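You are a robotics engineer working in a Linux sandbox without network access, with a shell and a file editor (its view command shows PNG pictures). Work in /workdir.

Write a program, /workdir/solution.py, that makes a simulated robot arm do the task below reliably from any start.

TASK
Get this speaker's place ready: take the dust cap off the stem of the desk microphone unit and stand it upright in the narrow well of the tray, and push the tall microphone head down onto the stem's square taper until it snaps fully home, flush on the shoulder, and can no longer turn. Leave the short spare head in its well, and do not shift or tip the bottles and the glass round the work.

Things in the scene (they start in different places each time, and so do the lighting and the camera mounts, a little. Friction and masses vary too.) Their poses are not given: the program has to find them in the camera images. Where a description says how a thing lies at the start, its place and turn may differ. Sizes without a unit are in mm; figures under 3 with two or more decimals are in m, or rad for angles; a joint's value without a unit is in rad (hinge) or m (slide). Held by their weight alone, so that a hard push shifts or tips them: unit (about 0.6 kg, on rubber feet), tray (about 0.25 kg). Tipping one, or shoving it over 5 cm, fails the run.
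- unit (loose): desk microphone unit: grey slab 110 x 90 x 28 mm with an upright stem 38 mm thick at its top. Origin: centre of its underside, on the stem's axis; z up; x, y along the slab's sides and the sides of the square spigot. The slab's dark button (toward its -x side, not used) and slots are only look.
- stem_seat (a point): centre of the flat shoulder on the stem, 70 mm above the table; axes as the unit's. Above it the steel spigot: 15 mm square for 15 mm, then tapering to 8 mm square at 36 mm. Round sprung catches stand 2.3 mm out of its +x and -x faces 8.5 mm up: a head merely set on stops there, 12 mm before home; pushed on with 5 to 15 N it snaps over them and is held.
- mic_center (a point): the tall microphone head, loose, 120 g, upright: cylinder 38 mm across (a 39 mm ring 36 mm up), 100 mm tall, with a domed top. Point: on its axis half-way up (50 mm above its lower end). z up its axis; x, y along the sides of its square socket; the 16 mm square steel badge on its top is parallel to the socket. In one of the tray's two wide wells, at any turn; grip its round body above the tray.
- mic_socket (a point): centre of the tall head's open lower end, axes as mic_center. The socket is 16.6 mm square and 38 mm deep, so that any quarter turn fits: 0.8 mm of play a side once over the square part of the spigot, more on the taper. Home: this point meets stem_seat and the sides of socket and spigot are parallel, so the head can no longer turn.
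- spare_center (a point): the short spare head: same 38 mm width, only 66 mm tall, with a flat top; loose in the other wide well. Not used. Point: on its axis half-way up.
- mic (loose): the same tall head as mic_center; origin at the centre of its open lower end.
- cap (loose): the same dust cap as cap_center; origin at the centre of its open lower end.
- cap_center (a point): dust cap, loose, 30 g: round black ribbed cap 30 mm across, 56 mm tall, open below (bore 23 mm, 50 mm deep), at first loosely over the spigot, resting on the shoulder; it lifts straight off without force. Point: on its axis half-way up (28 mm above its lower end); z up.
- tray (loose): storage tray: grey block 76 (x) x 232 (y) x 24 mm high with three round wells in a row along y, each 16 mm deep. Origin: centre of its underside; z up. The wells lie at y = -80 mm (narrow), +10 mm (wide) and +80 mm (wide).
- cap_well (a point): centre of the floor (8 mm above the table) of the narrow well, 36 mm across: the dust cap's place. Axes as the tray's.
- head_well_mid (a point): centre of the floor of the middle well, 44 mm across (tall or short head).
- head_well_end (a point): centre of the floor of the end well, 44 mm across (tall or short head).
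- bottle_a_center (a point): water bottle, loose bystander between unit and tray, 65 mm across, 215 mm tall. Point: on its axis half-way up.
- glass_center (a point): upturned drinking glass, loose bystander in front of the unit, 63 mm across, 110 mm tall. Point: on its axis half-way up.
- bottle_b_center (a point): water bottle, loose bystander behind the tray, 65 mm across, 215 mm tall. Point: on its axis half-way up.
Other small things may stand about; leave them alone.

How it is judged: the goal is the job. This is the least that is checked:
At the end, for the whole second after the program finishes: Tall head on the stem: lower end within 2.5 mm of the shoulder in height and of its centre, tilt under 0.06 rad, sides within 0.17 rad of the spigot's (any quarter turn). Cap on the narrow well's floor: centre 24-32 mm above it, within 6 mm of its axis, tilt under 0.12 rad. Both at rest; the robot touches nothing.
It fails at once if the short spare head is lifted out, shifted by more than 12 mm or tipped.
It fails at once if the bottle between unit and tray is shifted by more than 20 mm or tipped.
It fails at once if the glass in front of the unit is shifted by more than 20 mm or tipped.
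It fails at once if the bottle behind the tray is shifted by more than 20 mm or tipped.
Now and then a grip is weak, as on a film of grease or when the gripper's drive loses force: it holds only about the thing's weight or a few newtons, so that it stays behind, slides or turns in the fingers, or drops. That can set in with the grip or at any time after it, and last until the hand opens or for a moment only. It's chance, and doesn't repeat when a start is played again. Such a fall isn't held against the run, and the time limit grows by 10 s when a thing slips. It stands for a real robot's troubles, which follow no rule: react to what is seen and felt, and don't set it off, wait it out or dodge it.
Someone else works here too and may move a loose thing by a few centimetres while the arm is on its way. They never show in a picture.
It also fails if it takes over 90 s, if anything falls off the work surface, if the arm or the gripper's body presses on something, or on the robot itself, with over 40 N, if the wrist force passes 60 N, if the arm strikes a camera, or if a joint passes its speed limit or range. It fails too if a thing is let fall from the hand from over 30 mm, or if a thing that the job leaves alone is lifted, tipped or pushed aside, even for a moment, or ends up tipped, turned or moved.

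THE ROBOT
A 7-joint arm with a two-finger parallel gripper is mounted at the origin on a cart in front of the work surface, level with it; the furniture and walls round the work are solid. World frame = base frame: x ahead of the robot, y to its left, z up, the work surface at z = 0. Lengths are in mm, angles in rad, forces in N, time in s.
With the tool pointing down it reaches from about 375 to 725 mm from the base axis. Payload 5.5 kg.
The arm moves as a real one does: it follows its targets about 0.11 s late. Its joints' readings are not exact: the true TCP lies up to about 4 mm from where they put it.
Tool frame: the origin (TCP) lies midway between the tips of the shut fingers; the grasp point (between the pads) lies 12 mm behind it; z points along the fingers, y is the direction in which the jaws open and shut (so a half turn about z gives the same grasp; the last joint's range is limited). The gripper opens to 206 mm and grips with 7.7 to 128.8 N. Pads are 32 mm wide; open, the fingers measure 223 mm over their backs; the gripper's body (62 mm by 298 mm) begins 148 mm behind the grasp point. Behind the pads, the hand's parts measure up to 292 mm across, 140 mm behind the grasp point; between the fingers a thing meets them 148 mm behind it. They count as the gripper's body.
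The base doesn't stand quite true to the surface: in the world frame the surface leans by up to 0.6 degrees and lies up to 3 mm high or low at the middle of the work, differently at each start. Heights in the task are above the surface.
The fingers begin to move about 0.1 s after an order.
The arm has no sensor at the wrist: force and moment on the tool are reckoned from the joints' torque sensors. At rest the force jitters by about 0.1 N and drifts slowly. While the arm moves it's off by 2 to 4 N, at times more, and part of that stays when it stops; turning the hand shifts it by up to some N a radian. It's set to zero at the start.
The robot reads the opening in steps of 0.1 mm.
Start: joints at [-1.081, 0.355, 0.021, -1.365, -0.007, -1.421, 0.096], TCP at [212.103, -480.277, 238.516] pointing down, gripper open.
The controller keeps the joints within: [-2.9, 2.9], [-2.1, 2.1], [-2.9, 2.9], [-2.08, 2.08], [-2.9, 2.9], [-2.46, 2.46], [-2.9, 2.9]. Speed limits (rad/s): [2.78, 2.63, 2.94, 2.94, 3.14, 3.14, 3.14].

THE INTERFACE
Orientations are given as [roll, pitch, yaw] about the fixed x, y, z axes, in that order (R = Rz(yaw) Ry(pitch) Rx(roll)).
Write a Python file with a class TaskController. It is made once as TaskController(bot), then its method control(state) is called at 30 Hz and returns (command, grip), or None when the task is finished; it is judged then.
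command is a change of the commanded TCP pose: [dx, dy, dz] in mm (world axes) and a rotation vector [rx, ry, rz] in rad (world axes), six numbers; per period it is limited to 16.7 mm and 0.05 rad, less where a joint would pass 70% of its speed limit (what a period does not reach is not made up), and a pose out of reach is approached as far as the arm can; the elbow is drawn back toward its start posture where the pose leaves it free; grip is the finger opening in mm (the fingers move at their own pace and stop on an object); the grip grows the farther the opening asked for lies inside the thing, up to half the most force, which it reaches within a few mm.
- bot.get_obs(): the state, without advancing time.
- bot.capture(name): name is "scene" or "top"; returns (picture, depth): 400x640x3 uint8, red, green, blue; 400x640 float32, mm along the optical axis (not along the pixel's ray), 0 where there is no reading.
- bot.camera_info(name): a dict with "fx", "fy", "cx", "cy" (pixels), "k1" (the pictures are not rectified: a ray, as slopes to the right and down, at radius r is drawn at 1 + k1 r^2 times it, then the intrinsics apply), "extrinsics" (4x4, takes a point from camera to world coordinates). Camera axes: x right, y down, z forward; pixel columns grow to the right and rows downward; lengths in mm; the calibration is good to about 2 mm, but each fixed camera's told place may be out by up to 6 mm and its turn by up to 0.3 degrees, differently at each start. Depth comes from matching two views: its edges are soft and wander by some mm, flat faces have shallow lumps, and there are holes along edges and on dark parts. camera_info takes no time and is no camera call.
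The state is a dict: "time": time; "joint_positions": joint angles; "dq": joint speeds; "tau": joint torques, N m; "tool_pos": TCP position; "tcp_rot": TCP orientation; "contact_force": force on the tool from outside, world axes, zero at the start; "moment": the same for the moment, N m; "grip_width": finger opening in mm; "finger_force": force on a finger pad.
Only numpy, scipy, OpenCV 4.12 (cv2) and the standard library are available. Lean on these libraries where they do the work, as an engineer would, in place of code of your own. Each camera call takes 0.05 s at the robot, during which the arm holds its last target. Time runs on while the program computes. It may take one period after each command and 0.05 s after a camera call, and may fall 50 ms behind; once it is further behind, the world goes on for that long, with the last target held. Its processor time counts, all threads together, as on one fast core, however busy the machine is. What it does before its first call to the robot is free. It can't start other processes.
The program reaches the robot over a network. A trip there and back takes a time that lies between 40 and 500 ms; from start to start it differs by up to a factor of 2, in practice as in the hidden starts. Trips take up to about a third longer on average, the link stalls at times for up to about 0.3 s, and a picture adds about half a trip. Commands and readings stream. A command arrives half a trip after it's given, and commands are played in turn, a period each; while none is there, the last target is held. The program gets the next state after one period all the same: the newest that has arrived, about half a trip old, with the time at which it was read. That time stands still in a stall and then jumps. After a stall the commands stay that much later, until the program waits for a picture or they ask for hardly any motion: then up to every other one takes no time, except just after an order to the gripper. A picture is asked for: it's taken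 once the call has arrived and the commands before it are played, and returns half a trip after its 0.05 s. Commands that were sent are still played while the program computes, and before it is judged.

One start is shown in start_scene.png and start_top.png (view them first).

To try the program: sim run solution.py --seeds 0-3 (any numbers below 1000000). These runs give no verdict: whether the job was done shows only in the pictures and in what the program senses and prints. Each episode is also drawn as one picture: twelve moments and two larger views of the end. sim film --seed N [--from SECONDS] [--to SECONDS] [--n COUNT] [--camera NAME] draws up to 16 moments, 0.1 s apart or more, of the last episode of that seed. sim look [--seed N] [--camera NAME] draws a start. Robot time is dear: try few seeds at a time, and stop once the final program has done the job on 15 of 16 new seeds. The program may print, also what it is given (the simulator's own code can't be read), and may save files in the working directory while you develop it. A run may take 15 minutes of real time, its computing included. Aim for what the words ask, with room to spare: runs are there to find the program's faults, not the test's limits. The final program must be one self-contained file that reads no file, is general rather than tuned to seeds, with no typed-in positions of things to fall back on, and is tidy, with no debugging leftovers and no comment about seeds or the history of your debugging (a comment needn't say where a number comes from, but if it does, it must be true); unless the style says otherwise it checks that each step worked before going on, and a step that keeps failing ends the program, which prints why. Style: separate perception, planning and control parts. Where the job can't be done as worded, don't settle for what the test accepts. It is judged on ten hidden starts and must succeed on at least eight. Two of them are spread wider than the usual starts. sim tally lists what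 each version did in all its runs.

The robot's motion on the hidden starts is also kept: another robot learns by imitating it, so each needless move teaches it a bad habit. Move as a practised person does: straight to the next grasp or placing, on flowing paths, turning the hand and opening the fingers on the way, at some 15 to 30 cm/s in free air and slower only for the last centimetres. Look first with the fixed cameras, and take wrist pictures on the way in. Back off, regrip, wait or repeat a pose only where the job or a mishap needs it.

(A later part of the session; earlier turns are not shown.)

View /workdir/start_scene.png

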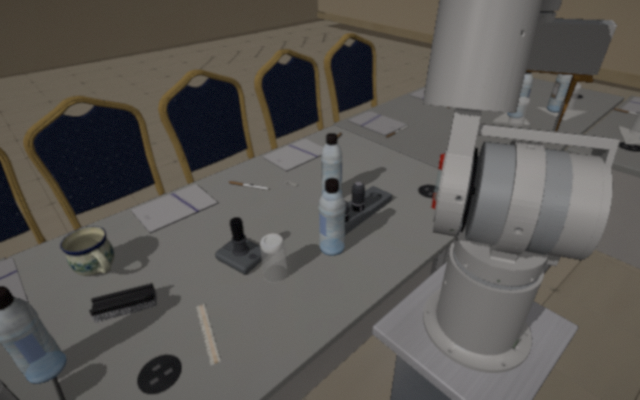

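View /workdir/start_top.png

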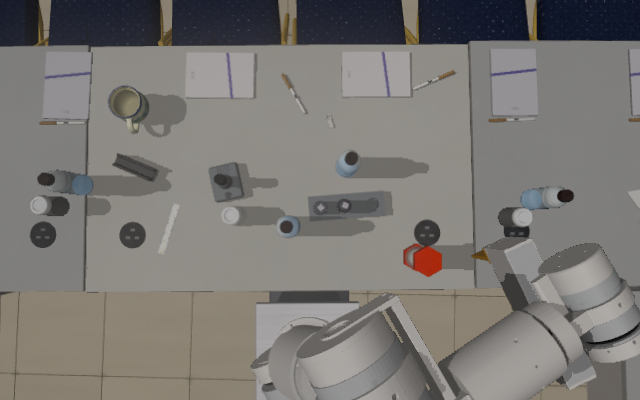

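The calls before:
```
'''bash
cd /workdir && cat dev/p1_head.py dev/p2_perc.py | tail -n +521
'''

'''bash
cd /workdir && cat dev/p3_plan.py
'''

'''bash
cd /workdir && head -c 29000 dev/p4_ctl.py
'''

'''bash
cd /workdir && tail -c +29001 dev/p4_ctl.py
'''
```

```text
    def from_robot(self, robot_pose):
        return changed(np.linalg.inv(self.table) @ robot_pose, self.hand_error)

    def to_robot(self, table_pose):
        return self.table @ changed(table_pose, -self.hand_error)

    def pose_of(self, spot):
        return self.slabs[spot.carrier] @ spot.local if spot.carrier else spot.local

    def capture(self, name):
        self.views[name] = View(self.cameras[name], *self.bot.capture(name))
        return self.views[name]

    def first_look(self):
        """Find the table and the parts, and bring both cameras into one frame."""
        top, scene = self.capture("top"), self.capture("scene")
        for view in (scene, top):
            self.table = surface_pose(view)
            view.camera.pose = np.linalg.inv(self.table) @ view.camera.pose
        self.spots["cap"] = ON_STEM
        for slab in (TRAY, UNIT):
            place, score, _ = search_slab([top], slab, (530, 0), (240, 500),
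                                          np.arange(0, np.pi, 0.13), 6)
            if score < 0.5:
                raise Failure(f"the {slab.name} is not to be seen")
            if slab is TRAY:
                place = max((place, place @ flat_pose((0, 0), yaw=np.pi)), key=lambda tray: sum(
                    height_at(top, (tray @ spot.local)[:2, 3], 75) for spot in IN_HEAD_WELLS))
            self.slabs[slab.name] = self.measure(slab, place, [top])[0]
        for thing in (CAP, HEAD):
            if not self.locate(thing):
                raise Failure(f"the {thing.name} is not to be seen")

        middle = pose((self.slabs["tray"][:3, 3] + self.slabs["unit"][:3, 3]) / 2)
        parts = [part for slab in (TRAY, UNIT) for part in
                 placed(self.model(slab), np.linalg.inv(middle) @ self.slabs[slab.name])]
        change = fit_model(scene, parts, middle, doubt(8, yaw=0.006))[0]
        scene.camera.pose = middle @ np.linalg.inv(changed(middle, change)) @ scene.camera.pose
        scene.camera.bias = doubt(1.0, 1.0, 0.001, 0.002)
        self.earlier_scene = dict.fromkeys(SLABS, scene)

    def note_clutter(self):
        """Remember the bystanders, so that a dropped thing can be told from them."""
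        self.spare = max(IN_HEAD_WELLS, key=lambda well: gap(well.local, self.spots["head"].local))
        self.clutter = self.map.grown(8)
        for slab in (TRAY, UNIT):
            self.clutter[self.over(slab, self.map.centres(), 16)] = 0

    def over(self, slab, points, margin):
        local = apply(np.linalg.inv(self.slabs[slab.name]), points)[..., :2]
        return (abs(local) < np.add(slab.half, margin)).all(-1)

    def model(self, slab):
        """A slab's parts with those of the things known to stand on it."""
        parts = list(slab.parts)
        for thing in (CAP, HEAD):
            spot = self.spots.get(thing.name)
            if spot and spot.carrier == slab.name:
                parts += placed(thing.parts, spot.local)
        return parts

    def measure(self, slab, rough, views):
        """A slab's pose and its covariance, from these views alone."""
        yaws = yaw_of(rough) + np.linspace(-0.1, 0.1, 7)
        at = search_slab(views, slab, rough[:2, 3], (6, 6), yaws, 3)[0]
        covariance = doubt(5, yaw=0.1)
        for view in views:
            change, covariance = fit_model(view, self.model(slab), at, covariance)
            at = changed(at, change)
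        return at, covariance

    def track(self, slab):
        """Follow a slab in the present views; False if too little of it shows to be sure."""
        name, views, old = slab.name, list(self.views.values()), self.slabs[slab.name]
        yaws = yaw_of(old) + np.linspace(-0.48, 0.48, 13)
        place, score, lead = search_slab(views, slab, old[:2, 3], (72, 72), yaws, 4)
        print("  track", name, list(self.views), "%.2f %.3f" % (score, lead), (place - old)[:2, 3])  # DEV
        top = self.views.get("top")
        clear = top and search_slab([top], slab, place[:2, 3], (0, 0), [yaw_of(place)], 4)[1] > 0.6
        if not clear:
            if score < 0.3 or lead < 0.02:
                return self.share_unchanged(slab) > 0.88
            if gap(place, old) < 10 or self.share_unchanged(slab) > 0.95:
                return True
        at, covariance = self.measure(slab, place, [top] if clear else views)
        change = np.r_[at[:3, 3] - old[:3, 3], 0, 0, wrap(yaw_of(at) - yaw_of(old))]
        print("    ->", change[:2], round(np.degrees(change[5]), 1), np.sqrt(np.diag(covariance))[:2], clear, "MOVED" if gap(at, old) > 5 else "")  # DEV
        if np.trace(covariance[:2, :2]) > 2.2 ** 2:
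            return gap(at, old) < 5
        if gap(at, old) > 5:
            self.slabs[name], self.earlier_scene[name] = at, self.views.get("scene")
        elif clear:
            self.slabs[name] = at if gap(at, old) > 2.5 else changed(old, change / 2)
        return True

    def share_unchanged(self, slab):
        """Of what the scene camera sees of a slab, however little, the share that is as it was."""
        before, now = self.earlier_scene[slab.name], self.views.get("scene")
        if before is None or now is None:
            return 0.0
        centre = now.camera.project(self.slabs[slab.name][:3, 3])[0]
        pixels = np.round(centre) + np.dstack(np.mgrid[-70:71, -50:51])
        (old, old_valid), (new, new_valid) = before.points_at(pixels), now.points_at(pixels)
        shift = sample(now.depth, pixels) - sample(before.depth, pixels)
        front = np.where(shift[..., None] > 0, old, new)
        ceiling = SEAT_Z - 4 if slab is UNIT else slab.height + 8
        on_slab = (old_valid & new_valid & self.over(slab, front, 25)
                   & (front[..., 2] > 12) & (front[..., 2] < ceiling))
        print("  same", slab.name, on_slab.sum(), np.mean(abs(shift[on_slab]) < 15))  # DEV
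        return np.sum(abs(shift[on_slab]) < 15) / max(on_slab.sum(), 60)

    def see_hand(self, name, robot_pose, opening):
        """Update the difference between the hand's true pose and the robot's reading."""
        at = self.from_robot(robot_pose)
        if self.hand_seen_at is not None:
            drift = 0.2 + gap(at, self.hand_seen_at) / 250
            self.hand_doubt = self.hand_doubt + doubt(drift, drift, drift / 1200, drift / 1200)
        self.hand_seen_at = at
        parts = HAND_BODY + (fingers(opening) if name == "scene" else [])
        change, self.hand_doubt = fit_model(self.views[name], parts, at, self.hand_doubt)
        self.hand_error = self.hand_error + change
        print("  hand", name, self.hand_error[:3].round(1), (1e3 * self.hand_error[3:]).round(1), np.sqrt(np.diag(self.hand_doubt))[:3].round(1))  # DEV

    def see_load(self, thing, at):
        """Pose of a held, upright thing that may have slid from `at`; None if it is hidden."""
        view = self.views.get("scene")
        if view is None:
            return None
        slide = ring_offset(view, at, -40, 12) if thing is HEAD else end_offset(view, thing, at)
        print("  load slide", slide)  # DEV
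        if slide is None:
            return None
        rough = shifted(at, UP * slide)
        change = fit_model(view, thing.parts, rough, doubt(3, 1, 0.04))[0]
        print("  load", change)  # DEV
        return changed(rough, change)

    def is_at(self, thing, spot):
        """True or False by the present views, or None if the place is hidden."""
        vote = sighting(self.views.values(), thing, self.pose_of(spot))
        print("  sight", thing.name, spot.carrier, "%.2f" % vote)  # DEV
        return None if abs(vote) < 0.4 else bool(vote > 0)

    def head_lift(self):
        """How far above home a head on the stem stands in the scene view; None if hidden."""
        lift = ring_offset(self.views["scene"], self.pose_of(ON_STEM), -6, SPIGOT_LENGTH)
        return None if lift is None or lift < -3 else lift

    def locate(self, thing):
        """Find a thing at one of its proper places in the present top view."""
        for spot in [IN_CAP_WELL, ON_STEM] if thing is CAP else IN_HEAD_WELLS:
            summit = apply(self.pose_of(spot), UP * thing.length)
            if abs(height_at(self.views["top"], summit[:2], summit[2]) - summit[2]) < 12:
                return self.found(thing, spot)
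        return thing is HEAD and self.locate_on_spigot()

    def locate_on_spigot(self):
        """Find the head on the spigot, where it leans unless it has been pushed home."""
        top, unit = self.views["top"], self.slabs["unit"]
        points = apply(np.linalg.inv(unit), top.cloud()[top.depth > 0])
        points = points[(np.hypot(*points[:, :2].T) < 45) & (abs(points[:, 2] - 185) < 35)]
        if len(points) < 40:
            return False
        summit = points[np.argsort(points[:, 2])[-40:]].mean(0)
        self.found(HEAD, Spot("unit", pose(summit - UP * HEAD.length)))
        local = self.spots["head"].local
        self.head_lean = (unit[:3, :3] @ local[:3, 3])[:2]
        self.spots["head"] = Spot("unit", flat_pose((0, 0), max(local[2, 3], SEAT_Z), yaw_of(local)))
        print("  on spigot", local[:3, 3])  # DEV
        return True

    def locate_loose(self, thing):
        """Find a dropped thing, standing or lying, in the present top view."""
        top = self.views["top"]
        pixels = np.argwhere(top.depth > 0)
        points = top.cloud()[top.depth > 0]
        kept = (points[:, 2] > 14) & (points[:, 2] < 145) & (points[:, 0] > 200)
        pixels, points = pixels[kept], points[kept]
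        floor = np.zeros(len(points))
        for slab in (TRAY, UNIT):
            floor[self.over(slab, points, 6)] = slab.height
        new = points[:, 2] > np.maximum(floor, self.clutter[self.map.cells(points)]) + 14
        for spot in (ON_STEM, self.spare, *self.spots.values()):
            new &= np.linalg.norm(points[:, :2] - self.pose_of(spot)[:2, 3], axis=1) > 27
        pixels, points, floor = pixels[new], points[new], floor[new]
        mask = np.zeros(top.depth.shape, bool)
        mask[tuple(pixels.T)] = True
        labels = ndimage.label(ndimage.binary_closing(mask))[0][tuple(pixels.T)]
        grey = top.colour[tuple(pixels.T)].mean(1)

        options = []
        for label in np.flatnonzero(np.bincount(labels, minlength=1) > 35):
            blob, base = points[labels == label], np.median(floor[labels == label])
            height = np.percentile(blob[:, 2], 85) - base
            crest = blob[blob[:, 2] > base + 0.6 * height, :2]
            centre, sides, angle = cv2.minAreaRect(crest.astype("f4"))
            yaw = np.radians(angle) + np.pi / 2 * np.argmax(sides)
            print("  blob", np.round(centre), np.round(sides), round(height), base, np.median(grey[labels == label]), np.median(top.colour[::8, ::8]))  # DEV
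            if np.median(grey[labels == label]) > 0.75 * np.median(top.colour[::8, ::8]):
                continue
            lying = (flat_pose(centre, base + thing.diameter / 2, yaw)
                     @ pose((-thing.length / 2, 0, 0), (0, np.pi / 2, 0)))
            for at, size in ((lying, (thing.diameter, thing.length)),
                             (flat_pose(centre, base), (thing.length, thing.diameter))):
                options.append((0.7 * abs(height - size[0]) + 0.7 * abs(max(sides) - size[1]), at))
        misfit, at = min(options, key=lambda option: option[0], default=(np.inf, None))
        if misfit > 20:
            return False
        at = changed(at, fit_model(top, thing.parts, at, doubt(4, 1, 0, 0.1 * (at[2, 2] < 0.5)))[0])
        at = self.right_way_round(thing, at)
        print("  loose", thing.name, misfit, apply(at, UP * thing.length / 2), at[:3, 2])  # DEV
        return self.found(thing, Spot(None, at))

    def right_way_round(self, thing, at):
        """A loose thing's pose, turned end for end if the present views say so."""
        flipped = at @ pose(UP * thing.length, (np.pi, 0, 0))
        return max((at, flipped), key=lambda each: self.end_evidence(thing, each))

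    def end_evidence(self, thing, at):
        """Evidence that a loose thing's open end is where `at` puts it."""
        if thing is HEAD and abs(at[2, 2]) < 0.5:
            top = self.views["top"]
            crest = apply(at, np.outer(RING_Z + np.arange(-10, 11), UP)) + UP * HEAD.diameter / 2
            grey = sample(top.colour, top.camera.project(crest)[0], cv2.INTER_LINEAR).mean(-1)
            print("  ring way", grey[6:-6].max() - max(grey[0], grey[-1]))  # DEV
            return grey[6:-6].max() - max(grey[0], grey[-1])
        if thing is HEAD:
            return at[2, 2]
        # An end that faces a camera shows as a lid or as a hollow.
        lid = apply(at, 3.0 * np.mgrid[-1:2, -1:2, :1].reshape(3, -1).T + UP * thing.length)
        evidence = 0.0
        for view in self.views.values():
            sight = view.camera.pose[:3, 3] - lid[0]
            facing = at[:3, 2] @ sight / np.linalg.norm(sight)
            pixels, depth = view.camera.project(lid)
            seen = sample(view.depth, pixels)
            valid = seen > depth - 12
            if facing > 0.2 and valid.any():
                evidence += facing * (6 - np.median((seen - depth)[valid]))
                print("  lid", facing, (seen - depth)[valid])  # DEV
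        return evidence

    def read_head(self):
        """Take the upright head's exact place and turn from its badge.

        A reading spoilt by a shadow gives way to a later, clearer one.
        """
        top, spot = self.views["top"], self.spots["head"]
        at = self.pose_of(spot)
        summit = apply(at, UP * HEAD.length)
        pixels, depth = top.camera.project(summit + 12 * np.mgrid[-2:3, -2:3, :1].reshape(3, -1).T)
        again = np.isfinite(self.badge_misfit)
        if again and (sample(top.nearest, pixels) < depth - 30).any():
            return  # the arm is in the way
        badge, misfit = read_badge(top, summit)
        local = spot.local @ np.linalg.inv(at) @ shifted(badge, -UP * HEAD.length)
        print("  badge", local[:3, 3].round(1), np.degrees(wrap(yaw_of(local), np.pi / 2)).round(1), round(misfit, 2))  # DEV
        if not again or (misfit < max(self.badge_misfit, 0.2) and gap(local, spot.local) < 6):
            self.spots["head"], self.badge_misfit = Spot(spot.carrier, local), misfit

    def found(self, thing, spot):
        self.spots[thing.name] = spot
        if thing is HEAD and spot.local[2, 2] > 0.5:
            self.badge_misfit = np.inf
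            self.read_head()
        return True
```

```text
# ----------------------------------------------------------------------------------
# Planning
# ----------------------------------------------------------------------------------

TRAVEL_SPEED, TURN_SPEED, TILT_SPEED = 290.0, 1.1, 0.35
GRIP_HEIGHT = {"cap": 26.0, "head": 54.0}  # fingertips above the thing's lower end
OPEN_BY, FALLEN_OPEN_BY, RELEASE_BY = 30.0, 18.0, 16.0  # opening beyond a thing's width
TOOL_LENGTH, ARM_LENGTH = 469.0, 805.0  # fingertips to wrist; shoulder to wrist at most
WRIST_RISE = 136.0  # wrist above shoulder when the fingertips point down at the table
POINT_DOWN = pose(rotvec=(np.pi, 0, 0))


def azimuth(at):
    return np.arctan2(at[1, 3], at[0, 3])


def twist_of(hand):
    """Roughly how far a pose turns the last joint from the middle of its range."""
    return wrap(np.arctan2(hand[0, 1], -hand[1, 1]) - azimuth(hand))


def twist_cost(twist):
    """Favours the hand lying across the arm, where the top camera sees it."""
    return 0.35 * twist ** 2 + 100 * (abs(twist) > 2.4)


def hand_pose(point, yaw):
    return flat_pose(point, point[2], yaw) @ POINT_DOWN


def hand_points(opening, load=None):
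    """Tool-frame samples of the undersides of the hand and its load (thing, pose)."""
    def sheet(half_x, y0, y1, z):
        xs, ys = np.linspace(-half_x, half_x, 5), np.linspace(y0, y1, int((y1 - y0) / 12) + 2)
        return np.stack(np.meshgrid(xs, ys, [z]), -1).reshape(-1, 3)

    half = opening / 2
    side = [sheet(BODY_HALF[0], 0, BODY_HALF[1], BODY_Z[1] + 5),
            sheet(BODY_HALF[0], 0, half + 45, BODY_Z[1] + 15)]
    side += [sheet(BODY_HALF[0], 0, BODY_HALF[1], z)[::3] for z in (-220, BODY_Z[0])]
    side += [sheet(PAD_HALF, half, half + FINGER_THICKNESS, z) for z in (0, -40, -80)]
    points = [np.vstack(side), np.vstack(side) * (1, -1, 1)]
    if load:
        corners = apply(load[1], load[0].parts[0].corners)
        points += [corners, corners + UP * 18]  # it may slide down the pads
    return np.vstack(points)


def headroom(height_map, grown, at, points):
    """Least height of the hand's points above a grown height map."""
    world = apply(at, points)
    return (world[:, 2] - grown[height_map.cells(world)]).min()


def crowding(height_map, poses, opening, targets, ignore_below=TRAY_TOP_Z + 16):
    """Cost of the hand's nearness to other things at each pose; 100 or more if it would touch."""
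    points, cost = hand_points(opening), np.zeros(len(poses))
    for margin, penalty in ((4, 100.0), (12, 3.0), (20, 1.0), (32, 0.4), (48, 0.2)):
        grown = height_map.grown(margin, without=targets)
        grown[grown < ignore_below] = -50
        cost += [penalty * (headroom(height_map, grown, at, points) < 4) for at in poses]
    return cost


def plan_yaws(height_map, now, stops, turns):
    """Hand yaws for one or two stops (point, opening), given the allowed turns between them.

    Keeps clear of other things and turns little.  Returns the first yaw and the cost.
    """
    def costs(point, opening, yaws):
        poses = [hand_pose(point, yaw) for yaw in yaws]
        return crowding(height_map, poses, opening, [point]) + twist_cost(yaws - azimuth(poses[0]))

    step, present = np.pi / 24, azimuth(now) + twist_of(now)
    yaws = present + step * np.arange(-30, 31)
    first = costs(*stops[0], yaws) + 0.3 * abs(yaws - present)
    if len(stops) == 1:
        return yaws[first.argmin()], first.min()
    later = yaws + turns[0] % step
    second = costs(*stops[1], later)
    turn = later - yaws[:, None]
    allowed = np.min([abs(turn - t) for t in turns], axis=0) < step / 2
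    total = first[:, None] + second + 0.5 * abs(turn) + 1e3 * ~allowed
    return yaws[total.min(1).argmin()], total.min()


def plan_seating(hand, held, seat):
    """Hand pose that has the held head home on the seat, at the handiest quarter turn."""
    yaw = yaw_of(hand @ held)
    turns = wrap(yaw_of(seat) - yaw, np.pi / 2) + np.pi / 2 * np.arange(-1, 2)
    twists = twist_of(hand) + azimuth(hand) - azimuth(seat) + turns
    turn = turns[np.argmin(0.5 * abs(turns) + twist_cost(twists))]
    return flat_pose(seat[:2, 3], seat[2, 3], yaw + turn) @ np.linalg.inv(held)


def flowing(poses, speeds, blend=0.45):
    """Poses for each control period along straight legs whose corners and ends are blended."""
    poses = np.array(poses)
    turns = Rotation.from_matrix(poses[:, :3, :3])
    angles = (turns[1:] * turns[:-1].inv()).magnitude() + 1e-9
    lengths = np.linalg.norm(np.diff(poses[:, :3, 3], axis=0), axis=1)
    tilts = np.linalg.norm(np.diff(poses[:, :3, 2], axis=0), axis=1)
    durations = np.max([lengths / speeds, angles / TURN_SPEED, tilts / TILT_SPEED], axis=0)
    times = np.r_[0, np.cumsum(durations)]
    keys = np.c_[poses[:, :3, 3], np.r_[0, np.cumsum(angles)]]
    kernel = np.convolve(np.ones(max(round(blend / DT), 1)), np.ones(5))
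    clock = np.arange(2 - len(kernel), np.ceil(times[-1] / DT) + len(kernel)) * DT
    track = np.stack([np.convolve(np.interp(clock, times, column), kernel / kernel.sum(), "valid")
                      for column in keys.T], -1)
    path = np.tile(np.eye(4), (len(track), 1, 1))
    path[:, :3, 3] = track[:, :3]
    path[:, :3, :3] = Slerp(keys[:, 3], turns)(track[:, 3].clip(0, keys[-1, 3])).as_matrix()
    return path


def plan_transit(height_map, start, goal, points, rise=0.0):
    """Path from start to goal in one arc over whatever stands between them.

    It leaves straight up for at least `rise`, and arrives from above.
    """
    shares = np.linspace(0, 1, max(int(gap(start, goal) / 15), 6) + 1)
    poses = np.tile(np.eye(4), (len(shares), 1, 1))
    # The hand turns the way that keeps the last joint in its range.
    yaw = azimuth(goal) + twist_of(goal) - azimuth(start) - twist_of(start)
    turns = Rotation.from_rotvec(np.outer(shares, UP * yaw)) * Rotation.from_matrix(start[:3, :3])
    tilt = (Rotation.from_matrix(goal[:3, :3]) * turns[-1].inv()).as_rotvec()
    poses[:, :3, :3] = (Rotation.from_rotvec(np.outer(shares, tilt)) * turns).as_matrix()
    line = start[:2, 3] + shares[:, None] * (goal[:2, 3] - start[:2, 3])
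    radius = np.linalg.norm(line, axis=1)
    from_end = np.minimum(shares, 1 - shares) * gap(start, goal)

    # Tall things may be moved meanwhile, so they get more room, except at the two ends.
    near, wide = height_map.grown(16), height_map.grown(48)
    wide[wide < 140] = 0
    heights = np.zeros(len(shares))
    for _ in range(2):  # the higher the arc, the less far the arm reaches
        reach = np.sqrt(ARM_LENGTH ** 2 - (heights + WRIST_RISE) ** 2)
        within = np.clip(radius, min(radius[0], radius[-1], 430), np.maximum(reach, 500))
        within[[0, -1]] = radius[[0, -1]]
        poses[:, :2, 3] = line * (within / radius)[:, None]
        need = np.array([22 - min(headroom(height_map, grown, at, points)
                                  for grown in ((near, wide) if way > 30 else (near,)))
                         for at, way in zip(poses, from_end)])
        need[0] = max(need[0], start[2, 3] + rise)
        need[-1] = max(need[-1], goal[2, 3] + 10)
        need = np.maximum(ndimage.maximum_filter1d(need, 3, mode="nearest"), heights)
        profile = np.c_[np.r_[shares, 0, 1], np.r_[need, -1e3, -1e3]].astype("f4")
        hull = np.sort(cv2.convexHull(profile, returnPoints=False).ravel())[:-2]
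        heights = np.interp(shares, shares[hull], need[hull])
    poses[:, 2, 3] = heights

    climb_speed = 150.0 if heights[0] - start[2, 3] < 100 else 210.0
    speeds = np.r_[climb_speed, np.full(len(shares) - 1, TRAVEL_SPEED), 200.0]
    return flowing([start, *poses, goal], speeds)


def centre_of(thing, at):
    return apply(at, UP * thing.length / 2)


def heading_of(at):
    """Direction in which a lying thing's top points."""
    return np.arctan2(at[1, 2], at[0, 2])


def axis_points(thing, at):
    return apply(at, np.outer(np.linspace(12, thing.length - 12, 5), UP))


def leaning_pose(point, heading, lean):
    """Hand at a point, leaning towards a heading, with its jaws across that heading."""
    return flat_pose(point, point[2], heading) @ pose(rotvec=(0, lean, 0)) @ POINT_DOWN


def untwisted(hand):
    """Of a grasp and its half-turned twin, the one that turns the last joint less."""
    return hand if abs(twist_of(hand)) <= np.pi / 2 else hand @ flat_pose((0, 0), yaw=np.pi)


def within_reach(hand):
    wrist = apply(hand, -UP * TOOL_LENGTH) - UP * (TOOL_LENGTH - WRIST_RISE)
    return 430 < np.linalg.norm(wrist) < ARM_LENGTH and np.hypot(*hand[:2, 3]) > 330


def plan_fetch(height_map, thing, at):
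    """Grasp from above on a thing that lies or stands on its top, or None."""
    centre = centre_of(thing, at)
    if abs(at[2, 2]) < 0.5:
        options = [(abs(lean) + 3 * abs(along), leaning_pose(
            centre + at[:3, 2] * along * thing.length
            - UP * (thing.diameter / 2 - 6 - PAD_HALF * abs(np.sin(lean))), heading_of(at), lean))
            for lean in (0, 0.3, -0.3, 0.55, -0.55) for along in (0, 0.2, -0.2)]
    else:
        options = [(0, hand_pose(centre, yaw)) for yaw in np.pi / 12 * np.arange(12)]
    grasps = [untwisted(grasp) for _, grasp in options]
    cost = crowding(height_map, grasps, thing.diameter + FALLEN_OPEN_BY, axis_points(thing, at), 14)
    cost += [awkward + 100 * (not within_reach(grasp)) for awkward, grasp in options]
    return grasps[cost.argmin()] if cost.min() < 100 else None


def tipping_grasp(thing, at, heading):
    """Grasp at 45 degrees: half a turn about the fingers swaps `heading` and up."""
    return leaning_pose(centre_of(thing, at), heading, np.pi / 4)


def room_to_tip(height_map, thing, at, places, headings):
    """Cost of tipping the thing, now at `at`, at each place with each heading."""
    grasps = [leaning_pose(np.r_[place, thing.diameter / 2], heading, np.pi / 4)
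              for place, heading in zip(places, headings)]
    own = axis_points(thing, at)
    cost = crowding(height_map, grasps, thing.diameter + FALLEN_OPEN_BY, own, 14)
    floor = height_map.grown(64, without=own)[height_map.cells(np.array(places))]
    handy = [abs(abs(twist_of(g)) - np.pi / 2) < 0.25 and 470 < np.hypot(*g[:2, 3]) < 630
             and abs(azimuth(g)) < 0.65 for g in grasps]
    return cost + 100 * ((floor > 13) | ~np.array(handy))


def plan_carry(height_map, thing, at, grasp):
    """Hand pose that puts a fallen thing where it can be tipped, or None."""
    lying, centre = abs(at[2, 2]) < 0.5, centre_of(thing, at)
    places, headings = zip(*[
        (radius * np.array([np.cos(bearing), np.sin(bearing)]), bearing + side * np.pi / 2)
        for radius in range(480, 621, 28) for bearing in np.linspace(-0.6, 0.6, 21)
        for side in (1, -1)])
    turns = wrap(np.array(headings) - heading_of(at)) * lying
    height = (thing.diameter if lying else thing.length) / 2
    hands = [flat_pose(place, height, turn) @ shifted(grasp, -centre)
             for place, turn in zip(places, turns)]
    twists = np.array([twist_of(grasp) + turn + azimuth(grasp) - azimuth(hand)
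                       for hand, turn in zip(hands, turns)])
    cost = (room_to_tip(height_map, thing, at, places, headings)
            + crowding(height_map, hands, thing.diameter + RELEASE_BY, axis_points(thing, at), 14)
            + np.linalg.norm(places - centre[:2], axis=1) / 300 + 0.3 * abs(turns)
            + 100 * (abs(twists) > 2.4))
    return hands[cost.argmin()] if cost.min() < 100 else None
```

```text
# ----------------------------------------------------------------------------------
# Control
# ----------------------------------------------------------------------------------

class Mishap(Exception):
    """A step did not work; look again and retry."""


class Arm:
    """Turns table-frame paths into commands.  Its motions are generators of commands."""

    def __init__(self, bot, world):
        self.bot, self.world = bot, world
        self.state = bot.get_obs()
        self.target = self.reading()
        self.grip = self.state["grip_width"]

    def reading(self):
        turn = Rotation.from_euler("xyz", self.state["tcp_rot"])
        return pose(self.state["tool_pos"], turn.as_rotvec())

    @property
    def commanded(self):
        return self.world.from_robot(self.target)

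    @property
    def measured(self):
        return self.world.from_robot(self.reading())

    @property
    def force(self):
        return np.array(self.state["contact_force"])

    @property
    def wrench(self):
        return np.r_[self.state["contact_force"], self.state["moment"]]

    def gripping(self):
        return self.state["finger_force"] > 3

    def empty(self):
        """Whether the fingers have closed to where they were sent, on nothing."""
        return self.state["finger_force"] < 0.05 and self.state["grip_width"] < self.grip + 0.25

    def refresh(self, tolerance=np.inf):
        """Read the state after a pause, and adopt it as the target if that is off by more."""
        self.state = self.bot.get_obs()
        if np.linalg.norm((self.target - self.reading())[:3, 3]) > tolerance:
            self.target = self.reading()

    def step(self, table_pose):
        target = self.world.to_robot(table_pose)
        turn = Rotation.from_matrix(target[:3, :3] @ self.target[:3, :3].T).as_rotvec()
        command = np.r_[target[:3, 3] - self.target[:3, 3], turn]
        self.target = target
        return command

    def hold(self, seconds, until=lambda: False):
        for _ in range(round(seconds / DT)):
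            if until():
                return True
            yield np.zeros(6)
        return False

    def follow(self, path, until=lambda: False, brake=0):
        """Play a path; if `until` comes true, stop within `brake` periods and return True."""
        for index, at in enumerate(path):
            if until():
                rest = np.cumsum(np.linspace(1, 0, brake + 2)[1:-1]) + index - 1
                for where in np.clip(rest, 0, len(path) - 1):
                    at = path[int(where)].copy()
                    at[:3, 3] = [np.interp(where, range(len(path)), c) for c in path[:, :3, 3].T]
                    yield self.step(at)
                return True
            yield self.step(at)
        return False

    def move(self, poses, speeds, until=lambda: False, blend=0.3):
        return (yield from self.follow(flowing([self.commanded, *poses], speeds, blend), until))


GOALS = {"cap": IN_CAP_WELL, "head": ON_STEM}
# The arm is stiff and its force reading late, so the grip is kept light enough for the
# pads to slide, well below the wrist's limit, if the load meets something hard.
GRIP_FORCE = {"cap": 11.0, "head": 15.0}
GRIP_STIFFNESS = 21.0  # N per mm of opening asked for inside the thing
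TOUCH_FORCE, HOME_FORCE, CRASH_FORCE = 6.0, 17.0, 30.0
MOMENT_ORIGIN = np.array([0.0, 0.0, -325.0])  # in the tool frame
MAX_MISHAPS, MAX_TRIES, MAX_RIGHTING_STEPS = 6, 4, 7

Load = namedtuple("Load", "thing held")  # `held` is its pose in the tool frame


class TaskController:
    """Runs the job as one generator of commands."""

    def __init__(self, bot):
        self.world = World(bot)
        self.arm = Arm(bot, self.world)
        self.load = None
        self.cap_seen_in_well = False
        self.head_felt_home = False
        self.commands = self.job()

    def control(self, state):
        self.arm.state = state
        try:
            return next(self.commands), self.arm.grip
        except StopIteration:
            print("done: the cap is in its well and the head is home")
        except Failure as reason:
            print(f"giving up: {reason}")
        return None

    def job(self):
        world = self.world
        world.first_look()
        self.arm.refresh(0)
        world.map.update(world.views["top"], self.hand(), overhead=True)
        world.note_clutter()
        for _ in range(MAX_MISHAPS):
            try:
                for thing, put in ((CAP, self.stow_cap), (HEAD, self.seat_head)):
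                    if world.spots[thing.name] is not GOALS[thing.name]:
                        yield from self.set_upright(thing)
                        yield from self.pick(thing)
                        yield from put()
                yield from self.final_check()
                return
            except Mishap as mishap:
                print(f"{self.arm.state['time']:.1f} s: {mishap}")
            yield from self.survey()
            if all(world.spots[name] is goal for name, goal in GOALS.items()):
                return
        raise Failure("the mishaps keep coming")

    # Looking

    def hand(self):
        below = 0.0
        if self.load:
            below = apply(self.load.held, self.load.thing.parts[0].corners)[:, 2].max() + 25
        return Hand(self.arm.measured, self.arm.state["grip_width"], below)

    def look(self, slab=None):
        """Check on the hand, and on the slab below it; False if the slab is hidden."""
        world, arm = self.world, self.arm
        yield from arm.hold(0.1)
        world.views = {}
        world.capture("scene")
        arm.refresh()
        print("%.1f look" % arm.state["time"], (arm.target - arm.reading())[:3, 3].round(1))  # DEV
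        reading, opening = arm.reading(), arm.state["grip_width"]
        hand_known = world.hand_seen_at is not None and gap(world.hand_seen_at, arm.commanded) < 180
        on_target = np.linalg.norm((arm.target - reading)[:3, 3]) < 6
        sure = slab and hand_known and on_target and not self.load and world.track(slab)
        if not sure:
            world.capture("top")
            arm.refresh(4)
            world.see_hand("top", arm.reading(), opening)
            world.see_hand("scene", reading, opening)
            world.map.update(world.views["top"], self.hand(), overhead=True)
            hidden = [each for each in (TRAY, UNIT) if not world.track(each)]
            sure = all(each is not slab for each in hidden)
            if "head" in world.spots and world.spots["head"].carrier == "tray":
                world.read_head()
        world.map.update(world.views["scene"], self.hand(), overhead=False)
        if world.spots.get("cap") is IN_CAP_WELL and not self.cap_seen_in_well:
            self.cap_seen_in_well = world.is_at(CAP, IN_CAP_WELL)
            if self.cap_seen_in_well is False and sure and not self.load:
                raise Mishap("the cap is not standing in its well")
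        return sure

    def stand_aside(self, far_side=False):
        """Swing the arm out of the top camera's way and look; returns the slabs seen."""
        world, arm = self.world, self.arm
        now = arm.commanded
        side = 1 if azimuth(now) > np.mean([azimuth(at) for at in world.slabs.values()]) else -1
        bearing = -1.1 * side if far_side else np.clip(azimuth(now) + 0.7 * side, -1.15, 1.15)
        place = 500 * np.array([np.cos(bearing), np.sin(bearing)])
        if self.load:
            goal = flat_pose((0, 0), yaw=bearing - azimuth(now)) @ now
            goal[:3, 3] = *place, 0
        else:
            goal = hand_pose(np.r_[place, 0], bearing)
        points = hand_points(arm.grip, self.load)
        goal[2, 3] = max(25 - headroom(world.map, world.map.grown(48), goal, points), 200)
        yield from self.transit(goal, rise=60 * (now[2, 3] < 190))
        world.views = {}
        world.capture("top")
        arm.refresh()
        world.map.update(world.views["top"], self.hand(), overhead=True)
        return [slab.name for slab in (TRAY, UNIT) if world.track(slab)]

    def survey(self, missing=(CAP, HEAD)):
        """Find out afresh where things are."""
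        world = self.world
        if self.load:
            yield from self.release()
        for thing in missing:
            world.spots.pop(thing.name, None)
        for far_side in (False, True):
            yield from self.stand_aside(far_side)
            missing = [thing for thing in missing if not world.locate(thing)]
            if missing:
                world.capture("scene")
                missing = [thing for thing in missing if not world.locate_loose(thing)]
            if not missing:
                break
        else:
            raise Failure(f"the {missing[0].name} is not to be found")
        self.cap_seen_in_well = world.spots["cap"] is IN_CAP_WELL
        head = world.spots["head"]
        if self.head_felt_home and head.carrier == "unit" and head.local[2, 3] < SEAT_Z + 6:
            world.spots["head"] = ON_STEM

    def final_check(self):
        """Lift the open fingers clear, and make sure of both results."""
        world, arm = self.world, self.arm
        rise = HEAD.length - GRIP_HEIGHT["head"] + 30
        yield from arm.move([shifted(arm.commanded, UP * rise)], 170.0)
        world.views = {}
        world.capture("scene")
        lift = world.head_lift()
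        print("  lift", lift, self.head_felt_home)  # DEV
        if lift is not None:
            self.head_felt_home = lift < (6 if self.head_felt_home else 2.5)
        if not self.head_felt_home:
            raise Mishap("the head does not seem to be home")
        if not (self.cap_seen_in_well or world.is_at(CAP, IN_CAP_WELL)):
            raise Mishap("the cap has not been seen in its well")

    # Moving

    def transit(self, goal, rise=0.0):
        arm = self.arm
        points = hand_points(arm.grip, self.load)
        path = plan_transit(self.world.map, arm.commanded, goal, points, rise)
        settled = arm.state["time"] + 1.2  # until then the last contact may still be read

        def trouble():
            crash = arm.state["time"] > settled and np.linalg.norm(arm.force) > CRASH_FORCE
            return crash or (self.load and arm.empty())

        if (yield from arm.follow(path, trouble, brake=8)):
            self.check_load()
            raise Failure("the arm has run into something")

    def check_load(self):
        if self.load and self.arm.empty():
            raise Mishap(f"the {self.load.thing.name} has slipped out of the fingers")

    def hover(self, slab, aim, rise):
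        """Go to the pose that `aim()` gives, look, and follow if the slab has been moved."""
        yield from self.transit(aim(), rise)
        if not (yield from self.look(slab)):
            print(f"the {slab.name} is hidden from here")
            if slab.name not in (yield from self.stand_aside()):
                raise Failure(f"the {slab.name} is not to be seen")
            yield from self.transit(aim())
        goal, now = aim(), self.arm.commanded
        if gap(goal, now) > 14 or abs(wrap(yaw_of(goal) - yaw_of(now))) > 0.15:
            print("  follow", (goal - now)[:3, 3], yaw_of(goal) - yaw_of(now))  # DEV
            yield from self.transit(goal)
        self.check_load()

    def clear_yaw(self, yaw, stops, turns=None):
        """The yaw chosen before, while it is still clear of other things; else a new one."""
        (point, opening), height_map = stops[0], self.world.map
        if yaw is not None and crowding(height_map, [hand_pose(point, yaw)], opening, [point]) < 3:
            return yaw
        yaw, cost = plan_yaws(height_map, self.arm.commanded, stops, turns)
        print("  yaw %.2f cost %.2f" % (yaw, cost), point)  # DEV
        if cost >= 100:
            raise Failure("there is no room for the hand")
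        return yaw

    # Gripping

    def grasp(self, thing, at, legs, speed):
        """Go down the legs and close the fingers on a thing whose pose is `at`."""
        arm, start = self.arm, self.arm.force
        if (yield from arm.move(legs, speed, lambda: (arm.force - start)[2] > 14, blend=0.4)):
            yield from arm.move([legs[0]], 150.0, blend=0.1)
            raise Mishap(f"the fingers have struck something beside the {thing.name}")
        arm.grip = thing.diameter - 0.15 - GRIP_FORCE[thing.name] / GRIP_STIFFNESS
        closed = yield from arm.hold(1.5, lambda: arm.state["grip_width"] < thing.diameter + 1.5)
        yield from arm.hold(0.4, arm.gripping)
        for _ in range(2):  # ribs and facets can leave it a little thinner than its size
            if arm.empty():
                arm.grip -= 0.6
                yield from arm.hold(0.9, arm.gripping)
        held = np.linalg.inv(arm.measured) @ at
        held[1, 3] -= centre_of(thing, held)[1]  # the closing jaws centre it
        self.load = Load(thing, held)
        print("%.1f gripped" % arm.state["time"], arm.state["grip_width"], arm.state["finger_force"], (arm.force - start), (arm.measured - arm.commanded)[:3, 3])  # DEV
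        if not closed or arm.empty():
            raise Mishap(f"the fingers have not closed on the {thing.name}")
        self.world.spots.pop(thing.name, None)

    def release(self):
        self.arm.grip = self.load.thing.diameter + RELEASE_BY
        self.load = None
        yield from self.arm.hold(0.3)

    def check_grasp(self):
        """Correct the load's pose in the hand by the scene picture."""
        (thing, held), hand = self.load, self.arm.measured
        at = hand @ held
        seen = self.world.see_load(thing, at)
        if seen is None:
            return
        change = (seen - at)[:3, 3]
        sight = at[:3, 3] - self.world.cameras["scene"].pose[:3, 3]
        across = np.cross(UP, sight) / np.linalg.norm(sight[:2])  # what the picture shows best
        at = shifted(at, 0.6 * across * (across @ change))
        if not -4 < change[2] < (4 if thing is HEAD else 10):
            print(f"the {thing.name} has slid in the fingers")
            at[2, 3] += change[2]
        self.load = Load(thing, np.linalg.inv(hand) @ at)

    def lower(self, goal, stages, limit, entry=np.inf):
        """Lower the load through (height, speed) stages above a goal pose of the hand.

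        Stops when the push passes `limit`, and returns the height at which it set in, or
        None.  A knock above the height `entry` that gives way by itself does not count.
        """
        arm, start, onset = self.arm, self.arm.force, None
        if arm.state["finger_force"] > 5:
            shortfall = GRIP_FORCE[self.load.thing.name] - arm.state["finger_force"]
            arm.grip -= np.clip(shortfall / GRIP_STIFFNESS, -0.3, 0.3)

        def resisted():
            nonlocal onset
            push = (arm.force - start)[2]
            if push < 0.7 * TOUCH_FORCE or onset is None:
                onset = (arm.measured - goal)[2, 3]
            return push > limit or arm.empty()

        while True:
            ahead = [stage for stage in stages[:-1] if stage[0] < (arm.commanded - goal)[2, 3]]
            heights, speeds = np.transpose(ahead + stages[-1:])
            stopped = yield from arm.move([shifted(goal, UP * z) for z in heights], speeds, resisted)
            self.check_load()
            if not stopped:
                return None
            print("%.1f  resisted at %.1f" % (arm.state["time"], onset), arm.force - start)  # DEV
            if onset < entry or not (yield from arm.hold(0.6, lambda: (arm.force - start)[2] < 3)):
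                return onset

    def back_out(self, goal, height, clear, unloaded):
        """Lift a load that was stopped at `height`; returns the direction of the contact.

        `unloaded` is the wrench that was read before it touched.
        """
        arm, (thing, held) = self.arm, self.load
        force, moment = np.split(arm.wrench - unloaded, 2)
        lever = (arm.measured @ held)[:3, 3] - apply(arm.measured, MOMENT_ORIGIN)
        contact = np.cross(UP, 1000 * moment - np.cross(lever, force))
        print("  contact", contact / force[2], force)  # DEV
        slid = max(height - (arm.commanded - goal)[2, 3] - 2, 0)  # the pads slid down it
        self.load = Load(thing, shifted(held, -UP * slid))
        yield from arm.move([shifted(goal, UP * (clear - slid))], 120.0, blend=0.2)
        return contact / np.linalg.norm(contact)

    # The steps of the job

    def pick(self, thing):
        """Take an upright thing from above, turned so that it can be put down too."""
        world, arm = self.world, self.arm
        height, yaw = GRIP_HEIGHT[thing.name], None
        arm.grip = thing.diameter + OPEN_BY
        if thing is HEAD and world.spots["head"].carrier == "unit":
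            # Jaws that close along its lean set a loosely perched head straight.
            (x, y), stem = world.head_lean, world.pose_of(ON_STEM)[:3, 3]
            yaw = yaw_of(untwisted(hand_pose(stem, np.arctan2(-x, y))))
            arm.grip += 1.5 * np.hypot(x, y)

        def aim():
            nonlocal yaw
            at, to = world.pose_of(world.spots[thing.name]), world.pose_of(GOALS[thing.name])
            if thing is HEAD:
                turns = wrap(yaw_of(to) - yaw_of(at), np.pi / 2) + np.pi / 2 * np.arange(-1, 2)
            else:
                turns = np.pi / 24 * np.arange(-18, 19)
            stops = [(apply(at, UP * height), arm.grip),
                     (apply(to, UP * height), thing.diameter + RELEASE_BY)]
            yaw = self.clear_yaw(yaw, stops, turns)
            return hand_pose(apply(at, UP * (thing.length + 22)), yaw)

        slab = SLABS.get(world.spots[thing.name].carrier)
        yield from self.hover(slab, aim, rise=45 * (arm.commanded[2, 3] < 100))
        spot = world.spots[thing.name]
        if spot.carrier != GOALS[thing.name].carrier and world.is_at(thing, spot) is False:
            raise Mishap(f"the {thing.name} is not where it was")
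        at = world.pose_of(spot)
        legs = [hand_pose(apply(at, UP * z), yaw) for z in (thing.length + 12, height)]
        yield from self.grasp(thing, at, legs, 110.0)

    def stow_cap(self):
        world, yaw, nudge = self.world, None, np.zeros(3)
        depth = TRAY_TOP_Z - WELL_FLOOR_Z
        stages = [(depth + 26, 80), (depth + 1, 60), (depth - 4, 7), (1, 35)]  # creeps past the rim

        def goal():
            nonlocal yaw
            well, offset = world.pose_of(IN_CAP_WELL)[:3, 3] + nudge, self.load.held[:3, 3]
            yaw = self.clear_yaw(yaw, [(well + UP * offset[2], CAP.diameter + RELEASE_BY)])
            return hand_pose(well, yaw) @ pose(-offset)

        yield from self.hover(TRAY, lambda: shifted(goal(), UP * (depth + 42)), rise=70)
        for tries_left in reversed(range(MAX_TRIES)):
            self.check_grasp()
            target, unloaded = goal(), self.arm.wrench
            height = yield from self.lower(target, stages, TOUCH_FORCE, depth / 2)
            if height is None or height < depth / 2 or not tries_left:
                break
            print("the cap has met the rim of the well")
            nudge -= 2.5 * (yield from self.back_out(target, height, depth + 35, unloaded))
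            yield from self.look(TRAY)
        yield from self.release()
        world.spots["cap"] = IN_CAP_WELL

    def seat_head(self):
        world, arm, nudge = self.world, self.arm, np.zeros(3)
        stages = [(SPIGOT_LENGTH + 16, 70), (SPIGOT_LENGTH + 3, 60), (SPIGOT_LENGTH - 6, 18),
                  (16, 32), (2.5, 18), (-7, 4.5)]

        def goal():
            seat = shifted(world.pose_of(ON_STEM), nudge)
            return plan_seating(arm.commanded, self.load.held, seat)

        lift = (arm.commanded - goal())[2, 3]
        if gap(arm.commanded, goal()) < 8 and lift < 18:  # it rests on the catches already
            height = yield from self.lower(shifted(arm.commanded, -UP * lift), stages, HOME_FORCE)
        else:
            tip = SPIGOT_LENGTH - 6
            yield from self.hover(UNIT, lambda: shifted(goal(), UP * (SPIGOT_LENGTH + 28)), rise=55)
            for _ in range(MAX_TRIES):
                self.check_grasp()
                target, unloaded = goal(), arm.wrench
                height = yield from self.lower(target, stages, HOME_FORCE, tip)
                if height is None or height < tip:
                    break
                print("the head has met the tip of the spigot")
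                nudge += 4 * (yield from self.back_out(target, height, SPIGOT_LENGTH + 25, unloaded))
                yield from self.look(UNIT)
            else:
                raise Failure("the head does not go onto the spigot")
        self.head_felt_home = height is not None and abs(height) < 4.5
        yield from self.release()
        world.spots["head"] = ON_STEM

    # Righting a thing that has fallen

    def set_upright(self, thing):
        """Tip a fallen thing over, a quarter turn at a time, until it stands."""
        world = self.world
        for _ in range(MAX_RIGHTING_STEPS):
            at = world.pose_of(world.spots[thing.name])
            if at[2, 2] > 0.5:
                return
            lying = at[2, 2] > -0.5
            headings = [heading_of(at)] if lying else azimuth(at) + np.pi * np.array([0.5, -0.5])
            places = [centre_of(thing, at)[:2]] * len(headings)
            cost = room_to_tip(world.map, thing, at, places, headings)
            if cost.min() >= 100:
                at = yield from self.bring_into_the_open(thing, at)
            else:
                at = yield from self.tip_over(thing, at, headings[cost.argmin()])
                if lying:
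                    yield from self.survey([thing])
                    continue
            world.spots[thing.name] = Spot(None, at)
        raise Failure(f"the {thing.name} cannot be stood up")

    def take_fallen(self, thing, at, grasp):
        self.arm.grip = thing.diameter + FALLEN_OPEN_BY
        back = grasp @ pose(-UP * 70)
        yield from self.transit(back)
        yield from self.look()
        yield from self.grasp(thing, at, [grasp @ pose(-UP * 50), grasp], 70.0)

    def put_down(self, hand):
        """Lower the load onto the table from just above it; returns its pose."""
        yield from self.lower(hand, [(12, 90), (1, 25)], TOUCH_FORCE)
        at = hand @ self.load.held
        yield from self.release()
        yield from self.arm.move([self.arm.commanded @ pose(-UP * 70)], 150.0)
        return at

    def bring_into_the_open(self, thing, at):
        """Carry a fallen thing to where there is room to tip it; returns its new pose."""
        grasp = plan_fetch(self.world.map, thing, at)
        hand = None if grasp is None else plan_carry(self.world.map, thing, at, grasp)
        if hand is None:
            raise Failure(f"the {thing.name} has fallen where the hand has no room")
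        print("  fetch", grasp[:3, 3], hand[:3, 3])  # DEV
        yield from self.take_fallen(thing, at, grasp)
        self.world.map.clear(axis_points(thing, at))
        yield from self.transit(shifted(hand, UP * 40), rise=50)
        at = yield from self.put_down(hand)
        if thing is CAP:  # lying across the arm, it shows one end to the scene camera
            self.world.views = {}
            self.world.capture("scene")
            at = self.world.right_way_round(thing, at)
        return at

    def tip_over(self, thing, at, heading):
        """Turn the side that faces `heading` upward; returns the thing's new pose."""
        world, arm = self.world, self.arm
        grasp = tipping_grasp(thing, at, heading)
        yield from self.take_fallen(thing, at, grasp)
        sense = np.sign(twist_of(grasp))
        spin = [grasp @ flat_pose((0, 0), yaw=sense * a) for a in np.linspace(0, np.pi, 13)]
        points, grown = hand_points(arm.grip, self.load), world.map.grown(20, axis_points(thing, at))
        lift = max(20 - min(headroom(world.map, grown, each, points) for each in spin), 50)
        print("  tip", arm.state["joint_positions"], lift)  # DEV
        yield from arm.move([shifted(each, UP * lift) for each in spin], 150.0, arm.empty)
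        self.check_load()
        lowest = apply(spin[-1] @ self.load.held, thing.parts[0].corners)[:, 2].min()
        return (yield from self.put_down(shifted(spin[-1], -UP * lowest)))
```

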